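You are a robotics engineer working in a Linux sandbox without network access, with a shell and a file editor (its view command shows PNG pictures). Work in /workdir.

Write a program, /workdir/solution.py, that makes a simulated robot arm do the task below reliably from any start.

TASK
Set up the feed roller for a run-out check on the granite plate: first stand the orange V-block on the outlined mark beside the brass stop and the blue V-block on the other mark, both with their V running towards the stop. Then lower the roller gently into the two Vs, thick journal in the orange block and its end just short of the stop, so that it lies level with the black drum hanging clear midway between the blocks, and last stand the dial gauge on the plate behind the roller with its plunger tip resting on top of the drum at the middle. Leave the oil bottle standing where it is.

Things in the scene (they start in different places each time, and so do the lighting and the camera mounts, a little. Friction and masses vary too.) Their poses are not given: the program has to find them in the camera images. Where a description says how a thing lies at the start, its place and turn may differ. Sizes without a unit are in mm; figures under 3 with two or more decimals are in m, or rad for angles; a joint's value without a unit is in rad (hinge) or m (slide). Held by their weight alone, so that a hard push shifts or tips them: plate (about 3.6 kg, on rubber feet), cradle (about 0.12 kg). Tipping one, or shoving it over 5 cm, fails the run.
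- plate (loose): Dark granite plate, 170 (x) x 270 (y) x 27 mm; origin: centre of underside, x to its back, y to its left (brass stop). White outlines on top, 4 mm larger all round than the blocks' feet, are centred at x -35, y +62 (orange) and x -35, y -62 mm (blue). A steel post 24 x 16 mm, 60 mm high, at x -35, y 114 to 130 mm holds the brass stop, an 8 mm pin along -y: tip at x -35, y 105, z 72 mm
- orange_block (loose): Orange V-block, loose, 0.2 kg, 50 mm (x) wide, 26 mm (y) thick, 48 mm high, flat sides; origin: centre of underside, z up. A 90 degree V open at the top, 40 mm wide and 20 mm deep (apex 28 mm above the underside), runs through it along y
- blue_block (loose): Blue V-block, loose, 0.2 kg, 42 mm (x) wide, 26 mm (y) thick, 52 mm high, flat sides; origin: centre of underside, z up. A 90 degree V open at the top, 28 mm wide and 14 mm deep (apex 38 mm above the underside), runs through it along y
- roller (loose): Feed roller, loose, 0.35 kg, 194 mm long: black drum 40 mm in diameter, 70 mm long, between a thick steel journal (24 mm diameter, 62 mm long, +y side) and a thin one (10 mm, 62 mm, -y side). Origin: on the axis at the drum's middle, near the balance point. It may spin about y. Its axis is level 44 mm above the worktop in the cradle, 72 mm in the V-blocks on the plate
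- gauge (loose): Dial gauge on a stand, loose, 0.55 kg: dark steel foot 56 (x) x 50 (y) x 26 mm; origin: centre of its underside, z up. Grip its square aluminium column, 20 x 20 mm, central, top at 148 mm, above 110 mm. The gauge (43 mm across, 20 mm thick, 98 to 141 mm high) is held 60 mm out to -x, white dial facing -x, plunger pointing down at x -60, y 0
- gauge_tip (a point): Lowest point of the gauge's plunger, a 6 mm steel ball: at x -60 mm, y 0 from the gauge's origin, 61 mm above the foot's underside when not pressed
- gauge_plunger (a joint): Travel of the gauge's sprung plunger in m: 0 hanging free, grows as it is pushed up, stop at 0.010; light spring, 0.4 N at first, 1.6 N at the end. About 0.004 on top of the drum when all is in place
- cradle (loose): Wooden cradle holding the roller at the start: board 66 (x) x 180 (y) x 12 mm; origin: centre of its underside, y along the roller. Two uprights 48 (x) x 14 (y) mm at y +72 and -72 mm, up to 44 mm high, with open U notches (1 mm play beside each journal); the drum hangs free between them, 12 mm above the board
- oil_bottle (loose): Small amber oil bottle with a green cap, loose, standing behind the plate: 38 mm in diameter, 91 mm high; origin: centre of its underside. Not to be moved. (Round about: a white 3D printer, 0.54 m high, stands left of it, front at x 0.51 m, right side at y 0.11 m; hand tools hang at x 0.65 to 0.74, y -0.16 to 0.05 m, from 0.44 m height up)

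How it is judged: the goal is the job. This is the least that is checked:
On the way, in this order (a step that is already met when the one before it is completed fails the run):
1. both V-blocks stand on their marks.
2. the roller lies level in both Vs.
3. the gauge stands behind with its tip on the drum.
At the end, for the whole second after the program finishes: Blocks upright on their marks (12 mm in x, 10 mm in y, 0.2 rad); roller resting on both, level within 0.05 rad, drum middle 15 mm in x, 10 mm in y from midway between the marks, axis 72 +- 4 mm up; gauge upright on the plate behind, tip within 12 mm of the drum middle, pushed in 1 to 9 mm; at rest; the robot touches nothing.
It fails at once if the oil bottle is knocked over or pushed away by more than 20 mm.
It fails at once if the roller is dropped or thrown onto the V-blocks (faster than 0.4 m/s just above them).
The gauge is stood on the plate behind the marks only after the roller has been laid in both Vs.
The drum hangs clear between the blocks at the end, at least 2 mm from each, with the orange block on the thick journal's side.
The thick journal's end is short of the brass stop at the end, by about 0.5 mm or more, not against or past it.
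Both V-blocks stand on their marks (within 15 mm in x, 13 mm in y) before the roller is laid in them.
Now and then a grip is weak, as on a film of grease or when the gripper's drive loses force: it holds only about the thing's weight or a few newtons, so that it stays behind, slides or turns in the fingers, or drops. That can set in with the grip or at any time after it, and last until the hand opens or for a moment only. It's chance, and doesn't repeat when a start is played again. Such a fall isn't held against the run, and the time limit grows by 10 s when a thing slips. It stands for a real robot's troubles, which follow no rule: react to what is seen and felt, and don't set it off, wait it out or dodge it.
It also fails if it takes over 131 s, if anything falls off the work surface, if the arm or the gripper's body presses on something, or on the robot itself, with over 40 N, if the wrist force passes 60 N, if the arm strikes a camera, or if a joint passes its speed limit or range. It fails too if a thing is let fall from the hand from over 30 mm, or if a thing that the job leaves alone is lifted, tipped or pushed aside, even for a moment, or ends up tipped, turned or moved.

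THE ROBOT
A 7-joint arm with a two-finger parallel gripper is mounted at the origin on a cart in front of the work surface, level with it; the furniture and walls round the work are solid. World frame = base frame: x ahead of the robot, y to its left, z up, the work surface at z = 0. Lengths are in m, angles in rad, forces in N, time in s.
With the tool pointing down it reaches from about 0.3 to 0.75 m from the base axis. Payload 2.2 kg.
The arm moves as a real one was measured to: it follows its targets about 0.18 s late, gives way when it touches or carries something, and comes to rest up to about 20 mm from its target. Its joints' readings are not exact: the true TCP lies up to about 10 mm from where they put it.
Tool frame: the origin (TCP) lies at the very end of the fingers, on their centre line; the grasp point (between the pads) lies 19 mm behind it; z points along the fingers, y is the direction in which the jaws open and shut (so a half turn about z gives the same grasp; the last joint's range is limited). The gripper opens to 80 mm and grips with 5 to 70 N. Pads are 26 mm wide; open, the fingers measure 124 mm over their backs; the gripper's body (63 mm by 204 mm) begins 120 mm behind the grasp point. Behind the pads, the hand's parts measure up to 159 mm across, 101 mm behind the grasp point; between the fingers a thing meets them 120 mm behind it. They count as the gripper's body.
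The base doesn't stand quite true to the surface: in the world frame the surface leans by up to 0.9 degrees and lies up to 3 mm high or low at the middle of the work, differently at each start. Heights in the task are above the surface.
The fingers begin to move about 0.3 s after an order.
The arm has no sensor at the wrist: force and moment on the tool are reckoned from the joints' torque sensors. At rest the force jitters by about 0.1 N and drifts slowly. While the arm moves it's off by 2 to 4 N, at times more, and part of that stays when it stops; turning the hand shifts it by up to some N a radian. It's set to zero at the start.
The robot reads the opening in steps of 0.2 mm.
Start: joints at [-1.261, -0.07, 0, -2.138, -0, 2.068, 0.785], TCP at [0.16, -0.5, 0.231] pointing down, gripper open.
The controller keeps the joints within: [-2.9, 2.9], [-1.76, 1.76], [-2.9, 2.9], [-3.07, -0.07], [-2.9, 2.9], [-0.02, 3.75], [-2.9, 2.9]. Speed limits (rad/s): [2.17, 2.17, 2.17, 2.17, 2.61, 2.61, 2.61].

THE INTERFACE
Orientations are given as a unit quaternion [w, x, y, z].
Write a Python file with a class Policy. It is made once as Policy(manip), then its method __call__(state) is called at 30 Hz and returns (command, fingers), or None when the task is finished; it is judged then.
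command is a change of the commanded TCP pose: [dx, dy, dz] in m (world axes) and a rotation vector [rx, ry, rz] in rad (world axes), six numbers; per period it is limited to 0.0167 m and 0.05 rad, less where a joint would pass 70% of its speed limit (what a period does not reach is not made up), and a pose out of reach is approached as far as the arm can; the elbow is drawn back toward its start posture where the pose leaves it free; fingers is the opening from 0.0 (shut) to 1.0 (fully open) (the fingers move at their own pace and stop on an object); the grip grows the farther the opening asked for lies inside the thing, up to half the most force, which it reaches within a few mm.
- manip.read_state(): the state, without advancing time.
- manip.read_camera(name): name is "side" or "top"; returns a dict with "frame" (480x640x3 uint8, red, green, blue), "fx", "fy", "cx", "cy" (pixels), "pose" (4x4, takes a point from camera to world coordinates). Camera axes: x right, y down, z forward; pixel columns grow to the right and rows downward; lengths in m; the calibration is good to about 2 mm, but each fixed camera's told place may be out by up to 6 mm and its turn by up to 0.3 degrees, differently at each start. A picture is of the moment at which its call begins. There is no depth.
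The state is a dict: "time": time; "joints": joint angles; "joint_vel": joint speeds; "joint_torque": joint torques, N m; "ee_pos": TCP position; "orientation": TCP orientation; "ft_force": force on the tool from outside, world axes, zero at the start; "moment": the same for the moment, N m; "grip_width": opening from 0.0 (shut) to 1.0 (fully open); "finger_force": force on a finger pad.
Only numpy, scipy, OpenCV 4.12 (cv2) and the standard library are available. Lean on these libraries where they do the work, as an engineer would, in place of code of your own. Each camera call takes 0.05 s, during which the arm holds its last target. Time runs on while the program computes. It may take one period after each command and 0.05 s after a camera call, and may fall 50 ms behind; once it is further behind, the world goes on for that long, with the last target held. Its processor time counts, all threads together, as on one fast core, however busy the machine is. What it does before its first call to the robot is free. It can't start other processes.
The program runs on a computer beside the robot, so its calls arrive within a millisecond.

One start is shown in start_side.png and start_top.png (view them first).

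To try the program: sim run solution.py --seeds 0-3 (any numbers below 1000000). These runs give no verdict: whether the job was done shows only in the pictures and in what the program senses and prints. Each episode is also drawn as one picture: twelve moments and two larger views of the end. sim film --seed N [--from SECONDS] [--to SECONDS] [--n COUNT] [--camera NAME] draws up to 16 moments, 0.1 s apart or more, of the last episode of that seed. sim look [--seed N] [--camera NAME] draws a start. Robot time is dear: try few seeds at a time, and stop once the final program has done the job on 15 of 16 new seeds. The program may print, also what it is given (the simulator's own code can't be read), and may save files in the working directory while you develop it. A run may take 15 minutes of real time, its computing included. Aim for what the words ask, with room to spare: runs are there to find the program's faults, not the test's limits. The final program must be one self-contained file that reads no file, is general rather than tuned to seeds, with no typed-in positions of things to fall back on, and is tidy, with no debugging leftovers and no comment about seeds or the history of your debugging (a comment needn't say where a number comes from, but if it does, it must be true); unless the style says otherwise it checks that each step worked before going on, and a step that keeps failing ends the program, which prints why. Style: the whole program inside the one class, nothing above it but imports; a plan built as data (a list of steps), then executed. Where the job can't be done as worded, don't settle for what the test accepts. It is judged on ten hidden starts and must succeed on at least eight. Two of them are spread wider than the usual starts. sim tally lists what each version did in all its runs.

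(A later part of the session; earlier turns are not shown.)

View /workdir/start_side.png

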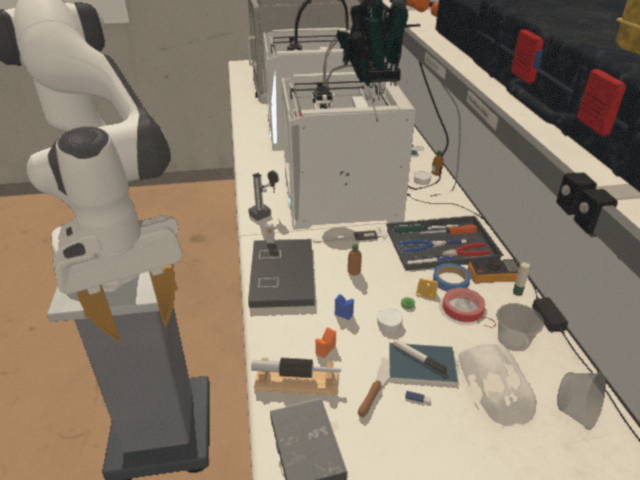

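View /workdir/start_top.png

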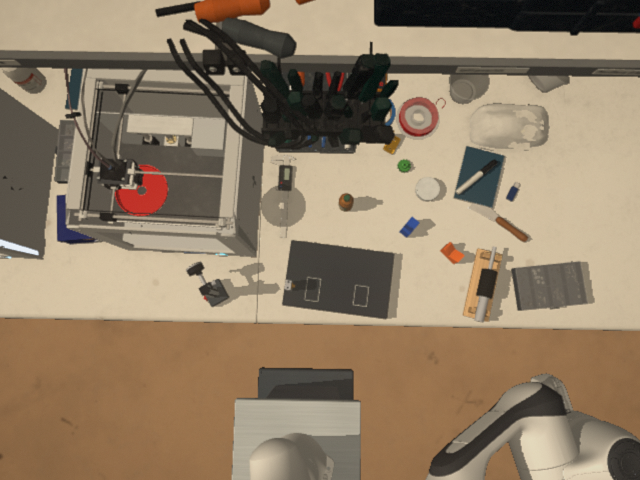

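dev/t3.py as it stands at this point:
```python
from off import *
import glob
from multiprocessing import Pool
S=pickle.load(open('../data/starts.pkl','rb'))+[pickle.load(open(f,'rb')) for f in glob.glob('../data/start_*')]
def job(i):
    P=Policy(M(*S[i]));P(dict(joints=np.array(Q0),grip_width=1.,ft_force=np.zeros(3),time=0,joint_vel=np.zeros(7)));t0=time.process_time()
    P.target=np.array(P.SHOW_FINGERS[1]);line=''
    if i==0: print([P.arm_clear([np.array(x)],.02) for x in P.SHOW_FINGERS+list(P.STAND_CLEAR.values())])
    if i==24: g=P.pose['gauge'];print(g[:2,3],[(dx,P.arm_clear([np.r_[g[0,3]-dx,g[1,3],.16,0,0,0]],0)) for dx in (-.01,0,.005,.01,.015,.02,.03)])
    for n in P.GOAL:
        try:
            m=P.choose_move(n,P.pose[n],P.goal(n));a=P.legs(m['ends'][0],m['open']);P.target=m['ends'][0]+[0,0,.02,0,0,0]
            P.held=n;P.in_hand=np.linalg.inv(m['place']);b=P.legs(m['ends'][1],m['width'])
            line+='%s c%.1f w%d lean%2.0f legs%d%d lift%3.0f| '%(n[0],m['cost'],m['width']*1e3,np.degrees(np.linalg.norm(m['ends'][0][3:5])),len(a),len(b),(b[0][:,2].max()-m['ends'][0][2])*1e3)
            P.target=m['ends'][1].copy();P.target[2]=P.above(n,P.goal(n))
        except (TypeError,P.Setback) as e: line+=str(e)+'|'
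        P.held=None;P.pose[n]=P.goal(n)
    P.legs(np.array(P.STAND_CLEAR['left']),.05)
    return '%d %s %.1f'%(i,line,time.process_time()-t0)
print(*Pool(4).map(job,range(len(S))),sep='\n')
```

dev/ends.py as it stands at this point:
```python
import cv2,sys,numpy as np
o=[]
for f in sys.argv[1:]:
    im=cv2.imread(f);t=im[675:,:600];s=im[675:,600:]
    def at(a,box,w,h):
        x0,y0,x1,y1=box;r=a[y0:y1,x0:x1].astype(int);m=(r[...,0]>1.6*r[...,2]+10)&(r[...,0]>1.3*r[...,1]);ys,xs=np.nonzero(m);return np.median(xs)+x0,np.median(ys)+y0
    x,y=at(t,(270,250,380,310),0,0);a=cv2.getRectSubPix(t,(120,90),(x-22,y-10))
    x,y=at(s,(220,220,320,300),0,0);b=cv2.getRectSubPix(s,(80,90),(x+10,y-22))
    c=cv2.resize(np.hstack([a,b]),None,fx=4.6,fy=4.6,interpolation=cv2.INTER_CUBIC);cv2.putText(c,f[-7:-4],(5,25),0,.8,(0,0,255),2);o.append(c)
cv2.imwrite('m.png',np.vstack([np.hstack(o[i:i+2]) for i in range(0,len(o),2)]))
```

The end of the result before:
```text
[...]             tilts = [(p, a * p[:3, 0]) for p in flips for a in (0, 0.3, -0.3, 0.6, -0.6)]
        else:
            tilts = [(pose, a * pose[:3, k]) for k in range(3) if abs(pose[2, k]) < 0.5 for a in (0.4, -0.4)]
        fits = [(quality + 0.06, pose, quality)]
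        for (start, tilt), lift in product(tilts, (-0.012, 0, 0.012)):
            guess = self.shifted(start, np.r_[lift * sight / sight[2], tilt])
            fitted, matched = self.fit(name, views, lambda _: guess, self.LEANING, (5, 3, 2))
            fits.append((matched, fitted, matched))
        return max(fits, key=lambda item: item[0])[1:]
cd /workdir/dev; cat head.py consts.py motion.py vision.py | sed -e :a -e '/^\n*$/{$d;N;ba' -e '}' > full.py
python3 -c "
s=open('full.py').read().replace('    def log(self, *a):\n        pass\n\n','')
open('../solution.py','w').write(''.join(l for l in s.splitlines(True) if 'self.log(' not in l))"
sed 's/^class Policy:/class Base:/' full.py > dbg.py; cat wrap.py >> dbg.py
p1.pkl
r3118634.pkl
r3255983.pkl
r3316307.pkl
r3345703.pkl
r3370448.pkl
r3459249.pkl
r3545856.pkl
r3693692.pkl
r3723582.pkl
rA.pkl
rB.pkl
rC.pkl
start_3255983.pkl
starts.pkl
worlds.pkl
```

```bash
cd /workdir && cat dev/grab.py dev/t3.py; sed -n 836,878p solution.py; cat dev/wrap.py; python3 -c "
import pickle;d=pickle.load(open('data/starts.pkl','rb'));print(type(d),len(d))"; ls data/* | wc -l; ls
```

```text
import pickle,glob
class Policy:
    def __init__(s,m): s.m=m
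    def __call__(s,st):
        c=(s.m.read_camera('top'),s.m.read_camera('side'))
        pickle.dump(c,open('/workdir/data/start_%d.pkl'%int(abs(c[0]['pose'][0,3])*1e7),'wb')); print(int(abs(c[0]['pose'][0,3])*1e7)); return None
from off import *
import glob
from multiprocessing import Pool
S=pickle.load(open('../data/starts.pkl','rb'))+[pickle.load(open(f,'rb')) for f in glob.glob('../data/start_*')]
def job(i):
    P=Policy(M(*S[i]));P(dict(joints=np.array(Q0),grip_width=1.,ft_force=np.zeros(3),time=0,joint_vel=np.zeros(7)));t0=time.process_time()
    P.target=np.array(P.SHOW_FINGERS[1]);line=''
    if i==0: print([P.arm_clear([np.array(x)],.02) for x in P.SHOW_FINGERS+list(P.STAND_CLEAR.values())])
    if i==24: g=P.pose['gauge'];print(g[:2,3],[(dx,P.arm_clear([np.r_[g[0,3]-dx,g[1,3],.16,0,0,0]],0)) for dx in (-.01,0,.005,.01,.015,.02,.03)])
    for n in P.GOAL:
        try:
            m=P.choose_move(n,P.pose[n],P.goal(n));a=P.legs(m['ends'][0],m['open']);P.target=m['ends'][0]+[0,0,.02,0,0,0]
            P.held=n;P.in_hand=np.linalg.inv(m['place']);b=P.legs(m['ends'][1],m['width'])
            line+='%s c%.1f w%d lean%2.0f legs%d%d lift%3.0f| '%(n[0],m['cost'],m['width']*1e3,np.degrees(np.linalg.norm(m['ends'][0][3:5])),len(a),len(b),(b[0][:,2].max()-m['ends'][0][2])*1e3)
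            P.target=m['ends'][1].copy();P.target[2]=P.above(n,P.goal(n))
        except (TypeError,P.Setback) as e: line+=str(e)+'|'
        P.held=None;P.pose[n]=P.goal(n)
    P.legs(np.array(P.STAND_CLEAR['left']),.05)
    return '%d %s %.1f'%(i,line,time.process_time()-t0)
print(*Pool(4).map(job,range(len(S))),sep='\n')
                for s in (-1, 1)]

    def build_shapes(self):
        box, rod = self.box, self.rod
        wedge = [(0, 0), (0.6, 0), (6.6, 10), (12.5, 20), (17.5, 30), (22, 40), (26, 50),
                 (29.6, 60), (34, 76), (0, 76)]
        self.finger = {s: [self.solid([(x, s * t, -d) for t, d in wedge for x in (-13, 13)], "amber"),
                           box((-13, 13), (0, s * 39), (-139, -76), "amber_root")] for s in (-1, 1)}
        self.palm = box((-33, 33), (-104, 104), (-206, -137))
        self.links = {2: box((-75, 150), (-110, 110), (-380, 75)),
                      4: box((-70, 70), (-70, 135), (-400, 65)),
                      5: box((-60, 145), (-60, 90), (-60, 70)),
                      6: box((-60, 60), (-60, 60), (-30, 110))}
        self.shape = {
            "plate": [box((-85, 85), (-135, 135), (0, 27), "dark"),
                      box((-47, -23), (114, 130), (27, 87)),
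                      rod(1, (105, 114), 4, (-35, 72))],
            "orange": self.v_block(25, 48, 20, "orange"),
            "blue": self.v_block(21, 52, 14, "blue"),
            "roller": [rod(1, (-35, 35), 20, paint="dark"),
                       rod(1, (35, 97), 12, paint="steel"),
                       rod(1, (-97, -35), 5, paint="steel")],
            "gauge": [box((-28, 28), (-25, 25), (0, 26), "dark"),
                      box((-10, 10), (-10, 10), (26, 148), "dark"),
                      rod(0, (-70, -50), 21.5, (0, 119.5), "dark"),
                      box((-18, -10), (-11, 24), (88, 108)),
                      rod(0, (-47, -18), 5.5, (0, 99), "steel"),
                      rod(2, (61, 98), 3, (-60, 0)),
                      rod(1, (-30, -25), 9, (0, 15), "orange")],
            "cradle": [box((-33, 33), (-90, 90), (0, 12))]
                      + [box((s * r, s * 24), (y - 7, y + 7), (12, 44))
                         for y, r in ((72, 13), (-72, 6)) for s in (-1, 1)],
            "bottle": [rod(2, (0, 62), 19, paint="brown"), rod(2, (62, 91), 9, paint="green")],
        }
        self.bottle_berth = rod(2, (0, 100), 24)
        self.finger_skin = {side: self.skin(parts, 0.012) for side, parts in self.finger.items()}
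        self.body_skin = self.skin([self.palm, box((-32, 32), (0, 90), (-262, -206)),
                                    rod(2, (-400, -206), 49)], 0.04)
        self.link_skin = {4: self.skin([rod(1, (-50, 132), 56), box((-50, 50), (30, 120), (-260, 0))], 0.03),
                          5: self.skin([rod(2, (-50, 58), 54), rod(1, (-50, 84), 47, (88, 0))], 0.03)}
        self.thing_skin = {name: self.skin(self.shape[name], 0.02) for name in self.GOAL}

    def hand_parts(self, width):

import pickle,time
DROP={}
np.set_printoptions(precision=3,suppress=True,linewidth=200)
class Policy(Base):
    def __init__(s,m):
        s.rec=[];s.shots=[];s.ev=[]
        class Tap:
            def read_state(_): return m.read_state()
            def read_camera(_,n):
                st=m.read_state();c=m.read_camera(n);s.shots.append((n,st,c,s.cal.copy(),dict(s.pose),s.held,s.in_hand));return c
        super().__init__(Tap())
    def log(s,*a):
        print('%.1f'%s.state['time'],*[np.round(x,2 if np.ndim(x)==0 or np.abs(x).max()>7 else 3) if isinstance(x,(float,np.ndarray)) else x for x in a])
    def dump(s):
        k=int(abs(s.shots[0][2]['pose'][0,3])*1e7);print('id',k)
        pickle.dump((s.rec,s.shots),open('/workdir/data/r%d.pkl'%k,'wb'))
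    def __call__(s,st):
        try: r=super().__call__(st)
        except Exception:
            import traceback;print(traceback.format_exc());r=None
        if s.held and s.rec and s.rec[-1][3] and (abs(st['finger_force']-s.rec[-1][0]['finger_force'])>3 or abs(st['grip_width']-s.rec[-1][0]['grip_width'])>.004): s.log('   FELT',st['grip_width']*80,st['finger_force'])
        if r is not None and s.held in DROP:
            d=np.linalg.norm(s.target[:2]-s.goal(s.held)[:2,3]);T=s.__dict__.setdefault('T',{})
            if d<DROP[s.held][0] and s.held not in T: T[s.held]=st['time'];s.log('INJECT',s.held,s.target)
            if s.held in T and st['time']-T[s.held]<DROP[s.held][1]: r=(r[0],(s.held_width+.008)/.08)
        s.rec.append((st,s.target.copy(),s.stance(s.tool()),s.held,s.opening))
        if r is None or (st['time']>129 and not hasattr(s,'d')): s.d=1;s.dump()
        return r
<class 'list'> 24
16
a.png
b.png
data
dev
final1.txt
final2.txt
final_a.log
final_b.log
log1.txt
log2.txt
log_inj2.txt
log_inj4.txt
log_inj6.txt
log_inj7.txt
m.png
m_a.png
pics
solution.py
start_side.png
start_top.png
```

```bash
cd /workdir && sim run dev/grab.py --seeds 213 | head; cat dev/off.py; ls data/start_*
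```

```text
seed 213: ran (1.4 s)
  peaks (forces smoothed over 0.04 s; joint_speed as a share of its limit): {'wrist_N': 0.09, 'joint_speed': 0.0}
  printed:
    3337263
1 run
import pickle,time,sys,cv2,numpy as np
cv2.setNumThreads(1)
np.set_printoptions(precision=3,suppress=True,linewidth=170)
import os
src=open('full.py').read()
exec(src)
Q0=[-1.261,-0.07,0,-2.138,0,2.068,0.785]
class M:
    def __init__(s,t,sd,st=None): s.c={'top':t,'side':sd}; s.st=st or {'joints':Q0,'grip_width':1.}
    def read_state(s): return s.st
    def read_camera(s,n): return s.c[n]
def draw(P,v,items,centre,size,k=4):
    u=P.project(v,np.array(centre,float)); lo=(u-np.array(size)/2).astype(int)
    im=cv2.getRectSubPix(np.clip(v['image']*220,0,255).astype('u1'),size,tuple(map(float,lo+(np.array(size)-1)/2)))
    im=cv2.resize(im,None,fx=k,fy=k,interpolation=cv2.INTER_CUBIC)
    for n,pose in items:
        parts=P.hand_parts(v['width']) if n=='hand' else P.shape[n]
        for p in P.outline(v,parts,pose,P.scenery(v,n))[3]:
            cv2.circle(im,tuple(((p-lo+.5)*k-.5).round().astype(int).tolist()),1,(0,255,0),-1)
    return im[...,::-1]
data/start_3255983.pkl
data/start_3337263.pkl
```

```bash
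cd /workdir/dev && cat > t10.py <<'E'
from off import *
import glob
S=pickle.load(open('../data/starts.pkl','rb'))+[pickle.load(open(f,'rb')) for f in sorted(glob.glob('../data/start_*'))]
for i,s in enumerate(S):
    P=Policy(M(*s));P(dict(joints=np.array(Q0),grip_width=1.,ft_force=np.zeros(3),time=0,joint_vel=np.zeros(7)))
    V=P.seen_in['roller'];r=P.pose['roller'];f=P.shifted(r,(0,0,0,0,0,np.pi))
    q=[[P.fit('roller',v,lambda _:p,P.STANDING)[1] for p in (r,f)] for v in (V,V[:1],V[1:])]
    print(i,r[:2,3],'yaw %.2f'%np.arctan2(r[1,0],r[0,0]),np.ravel(q))
    if i==len(S)-1:
        cv2.imwrite('../a.png',np.vstack([np.hstack([draw(P,v,it,r[:3,3],(100,100),5) for it in ([],[('roller',r)],[('roller',f)])]) for v in V]))
E
OMP_NUM_THREADS=1 python3 t10.py
```

View /workdir/a.png

```text
0 [ 0.464 -0.403] yaw 1.56 [0.799 0.535 0.767 0.386 0.803 0.504]
1 [ 0.489 -0.399] yaw 1.36 [0.773 0.532 0.73  0.6   0.804 0.652]
2 [ 0.489 -0.465] yaw 1.05 [0.715 0.51  0.715 0.465 0.73  0.523]
3 [ 0.504 -0.444] yaw 1.60 [0.802 0.563 0.787 0.618 0.785 0.543]
4 [ 0.47  -0.474] yaw 1.46 [0.761 0.529 0.717 0.586 0.823 0.603]
5 [ 0.487 -0.467] yaw 1.49 [0.7   0.577 0.677 0.571 0.703 0.592]
6 [ 0.475 -0.37 ] yaw 1.72 [0.705 0.613 0.705 0.585 0.69  0.511]
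7 [ 0.498 -0.46 ] yaw 1.53 [0.743 0.594 0.714 0.531 0.75  0.604]
8 [ 0.487 -0.468] yaw 1.61 [0.699 0.56  0.713 0.452 0.678 0.464]
9 [ 0.472 -0.462] yaw 1.52 [0.754 0.571 0.712 0.594 0.753 0.623]
10 [ 0.442 -0.429] yaw 1.50 [0.755 0.601 0.687 0.546 0.784 0.675]
11 [ 0.459 -0.452] yaw 1.44 [0.759 0.541 0.778 0.603 0.764 0.547]
12 [ 0.483 -0.456] yaw 1.60 [0.652 0.574 0.651 0.589 0.616 0.528]
13 [ 0.489 -0.451] yaw 1.18 [0.773 0.621 0.742 0.555 0.807 0.667]
14 [ 0.478 -0.432] yaw 1.18 [0.704 0.563 0.718 0.516 0.64  0.556]
15 [ 0.511 -0.448] yaw 1.78 [0.703 0.597 0.696 0.626 0.667 0.549]
16 [ 0.492 -0.436] yaw 0.86 [0.829 0.518 0.855 0.488 0.85  0.432]
17 [ 0.524 -0.302] yaw 1.50 [0.679 0.452 0.797 0.621 0.531 0.389]
18 [ 0.482 -0.458] yaw 1.08 [0.755 0.521 0.826 0.516 0.691 0.519]
19 [ 0.522 -0.315] yaw 1.14 [0.721 0.554 0.678 0.621 0.567 0.587]
20 [ 0.484 -0.479] yaw 1.65 [0.793 0.589 0.817 0.608 0.738 0.586]
21 [ 0.479 -0.423] yaw 1.54 [0.739 0.487 0.742 0.5   0.771 0.517]
22 [ 0.532 -0.41 ] yaw 1.00 [0.77  0.555 0.849 0.605 0.708 0.523]
23 [ 0.455 -0.446] yaw 1.11 [0.716 0.559 0.697 0.568 0.732 0.588]
24 [ 0.501 -0.441] yaw 1.41 [0.731 0.562 0.736 0.597 0.712 0.546]
25 [ 0.469 -0.488] yaw -1.67 [0.586 0.667 0.58  0.619 0.62  0.68 ]
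```

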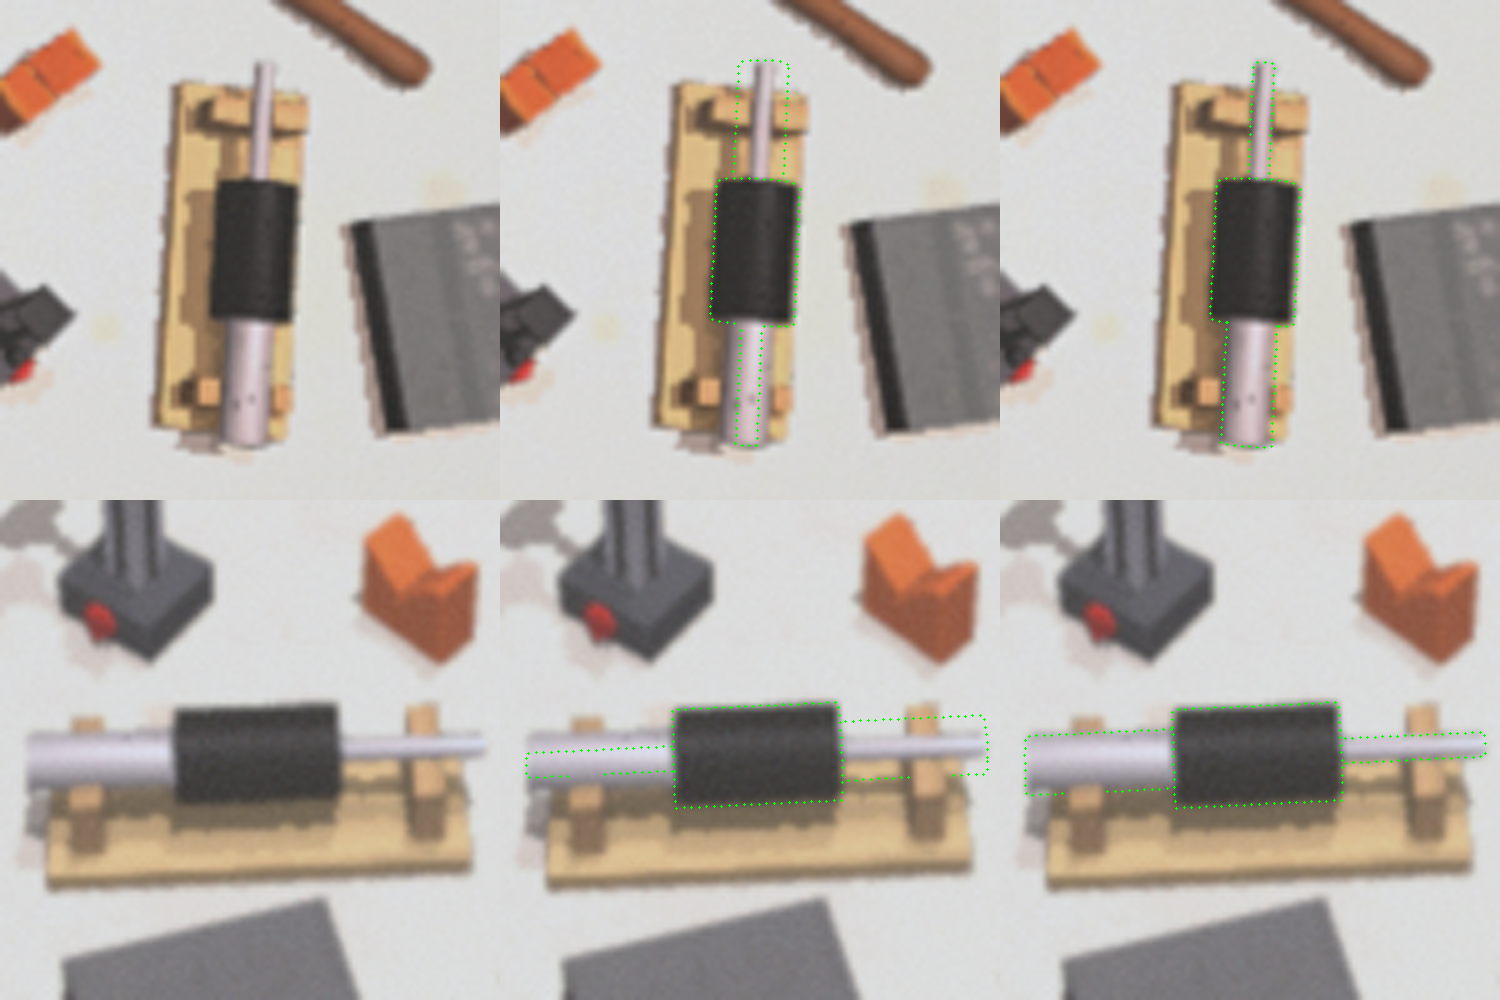

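```bash
cd /workdir && sed -i 's/(220,220,320,300)/(200,190,330,300)/; s/(270,250,380,310)/(270,240,380,305)/' dev/ends.py && python3 dev/ends.py $(grep -o 'pics/film[0-9_]*.png' final_b.log) && cp m.png m_b.png; sim film --seed 213 --from 0 --to 110 --n 2 --camera top; python3 -c "
import cv2,glob,os;f=max(glob.glob('pics/part*'),key=os.path.getmtime);print(f,cv2.imread(f).shape)"
```

View /workdir/m_b.png

```text
picture: /workdir/pics/part_1_213.png
pics/part_1_213.png (450, 1200, 3)
```

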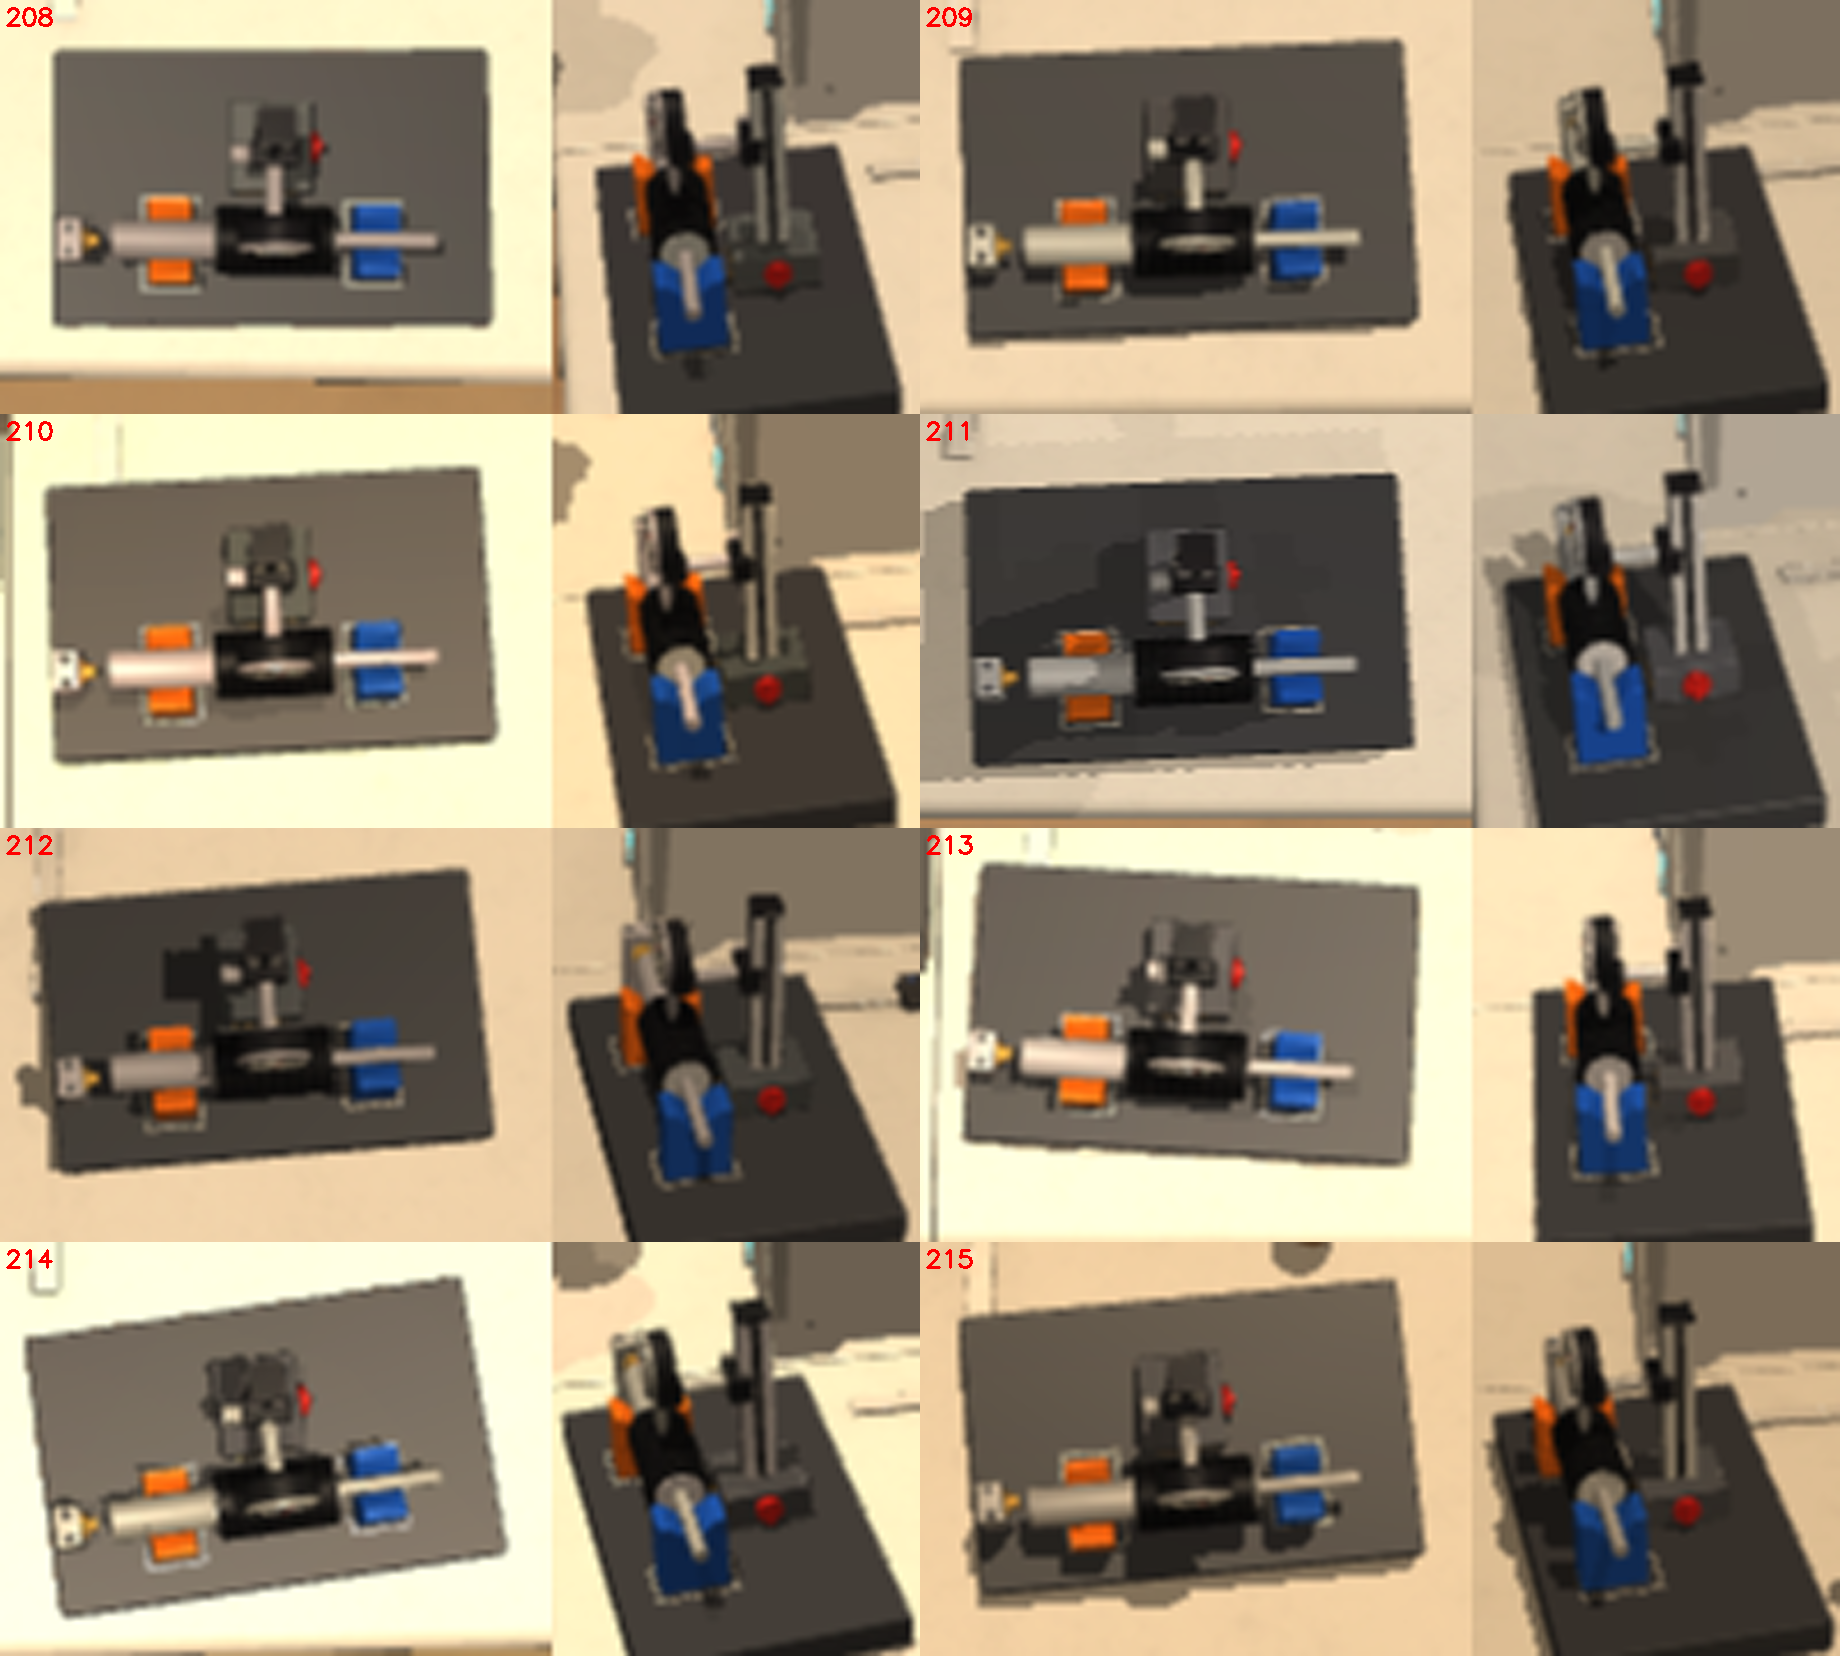

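```bash
cd /workdir && cat final_a.log final_b.log | sed -n 's/^seed \([0-9]*\): ran (\([0-9.]*\) s.*/\1 \2/p' | while read s t; do sim film --seed $s --from 0 --to $t --n 2 --camera top; done | sed 's/picture: //' > parts.txt; python3 - <<'E'
import cv2,numpy as np
o=[]
for f in open('parts.txt').read().split():
    im=cv2.imread(f);a,b=im[:,:600],im[:,600:]
    d=np.clip(128+2*(b.astype(int)-a),0,255).astype('u1')[110:320,250:560]
    d=cv2.resize(d,None,fx=1.6,fy=1.6);cv2.putText(d,f[-7:-4],(5,25),0,.8,(0,0,255),2);o.append(d)
cv2.imwrite('a.png',np.vstack([np.hstack(o[i:i+4]) for i in range(0,16,4)]))
E
```

View /workdir/a.png

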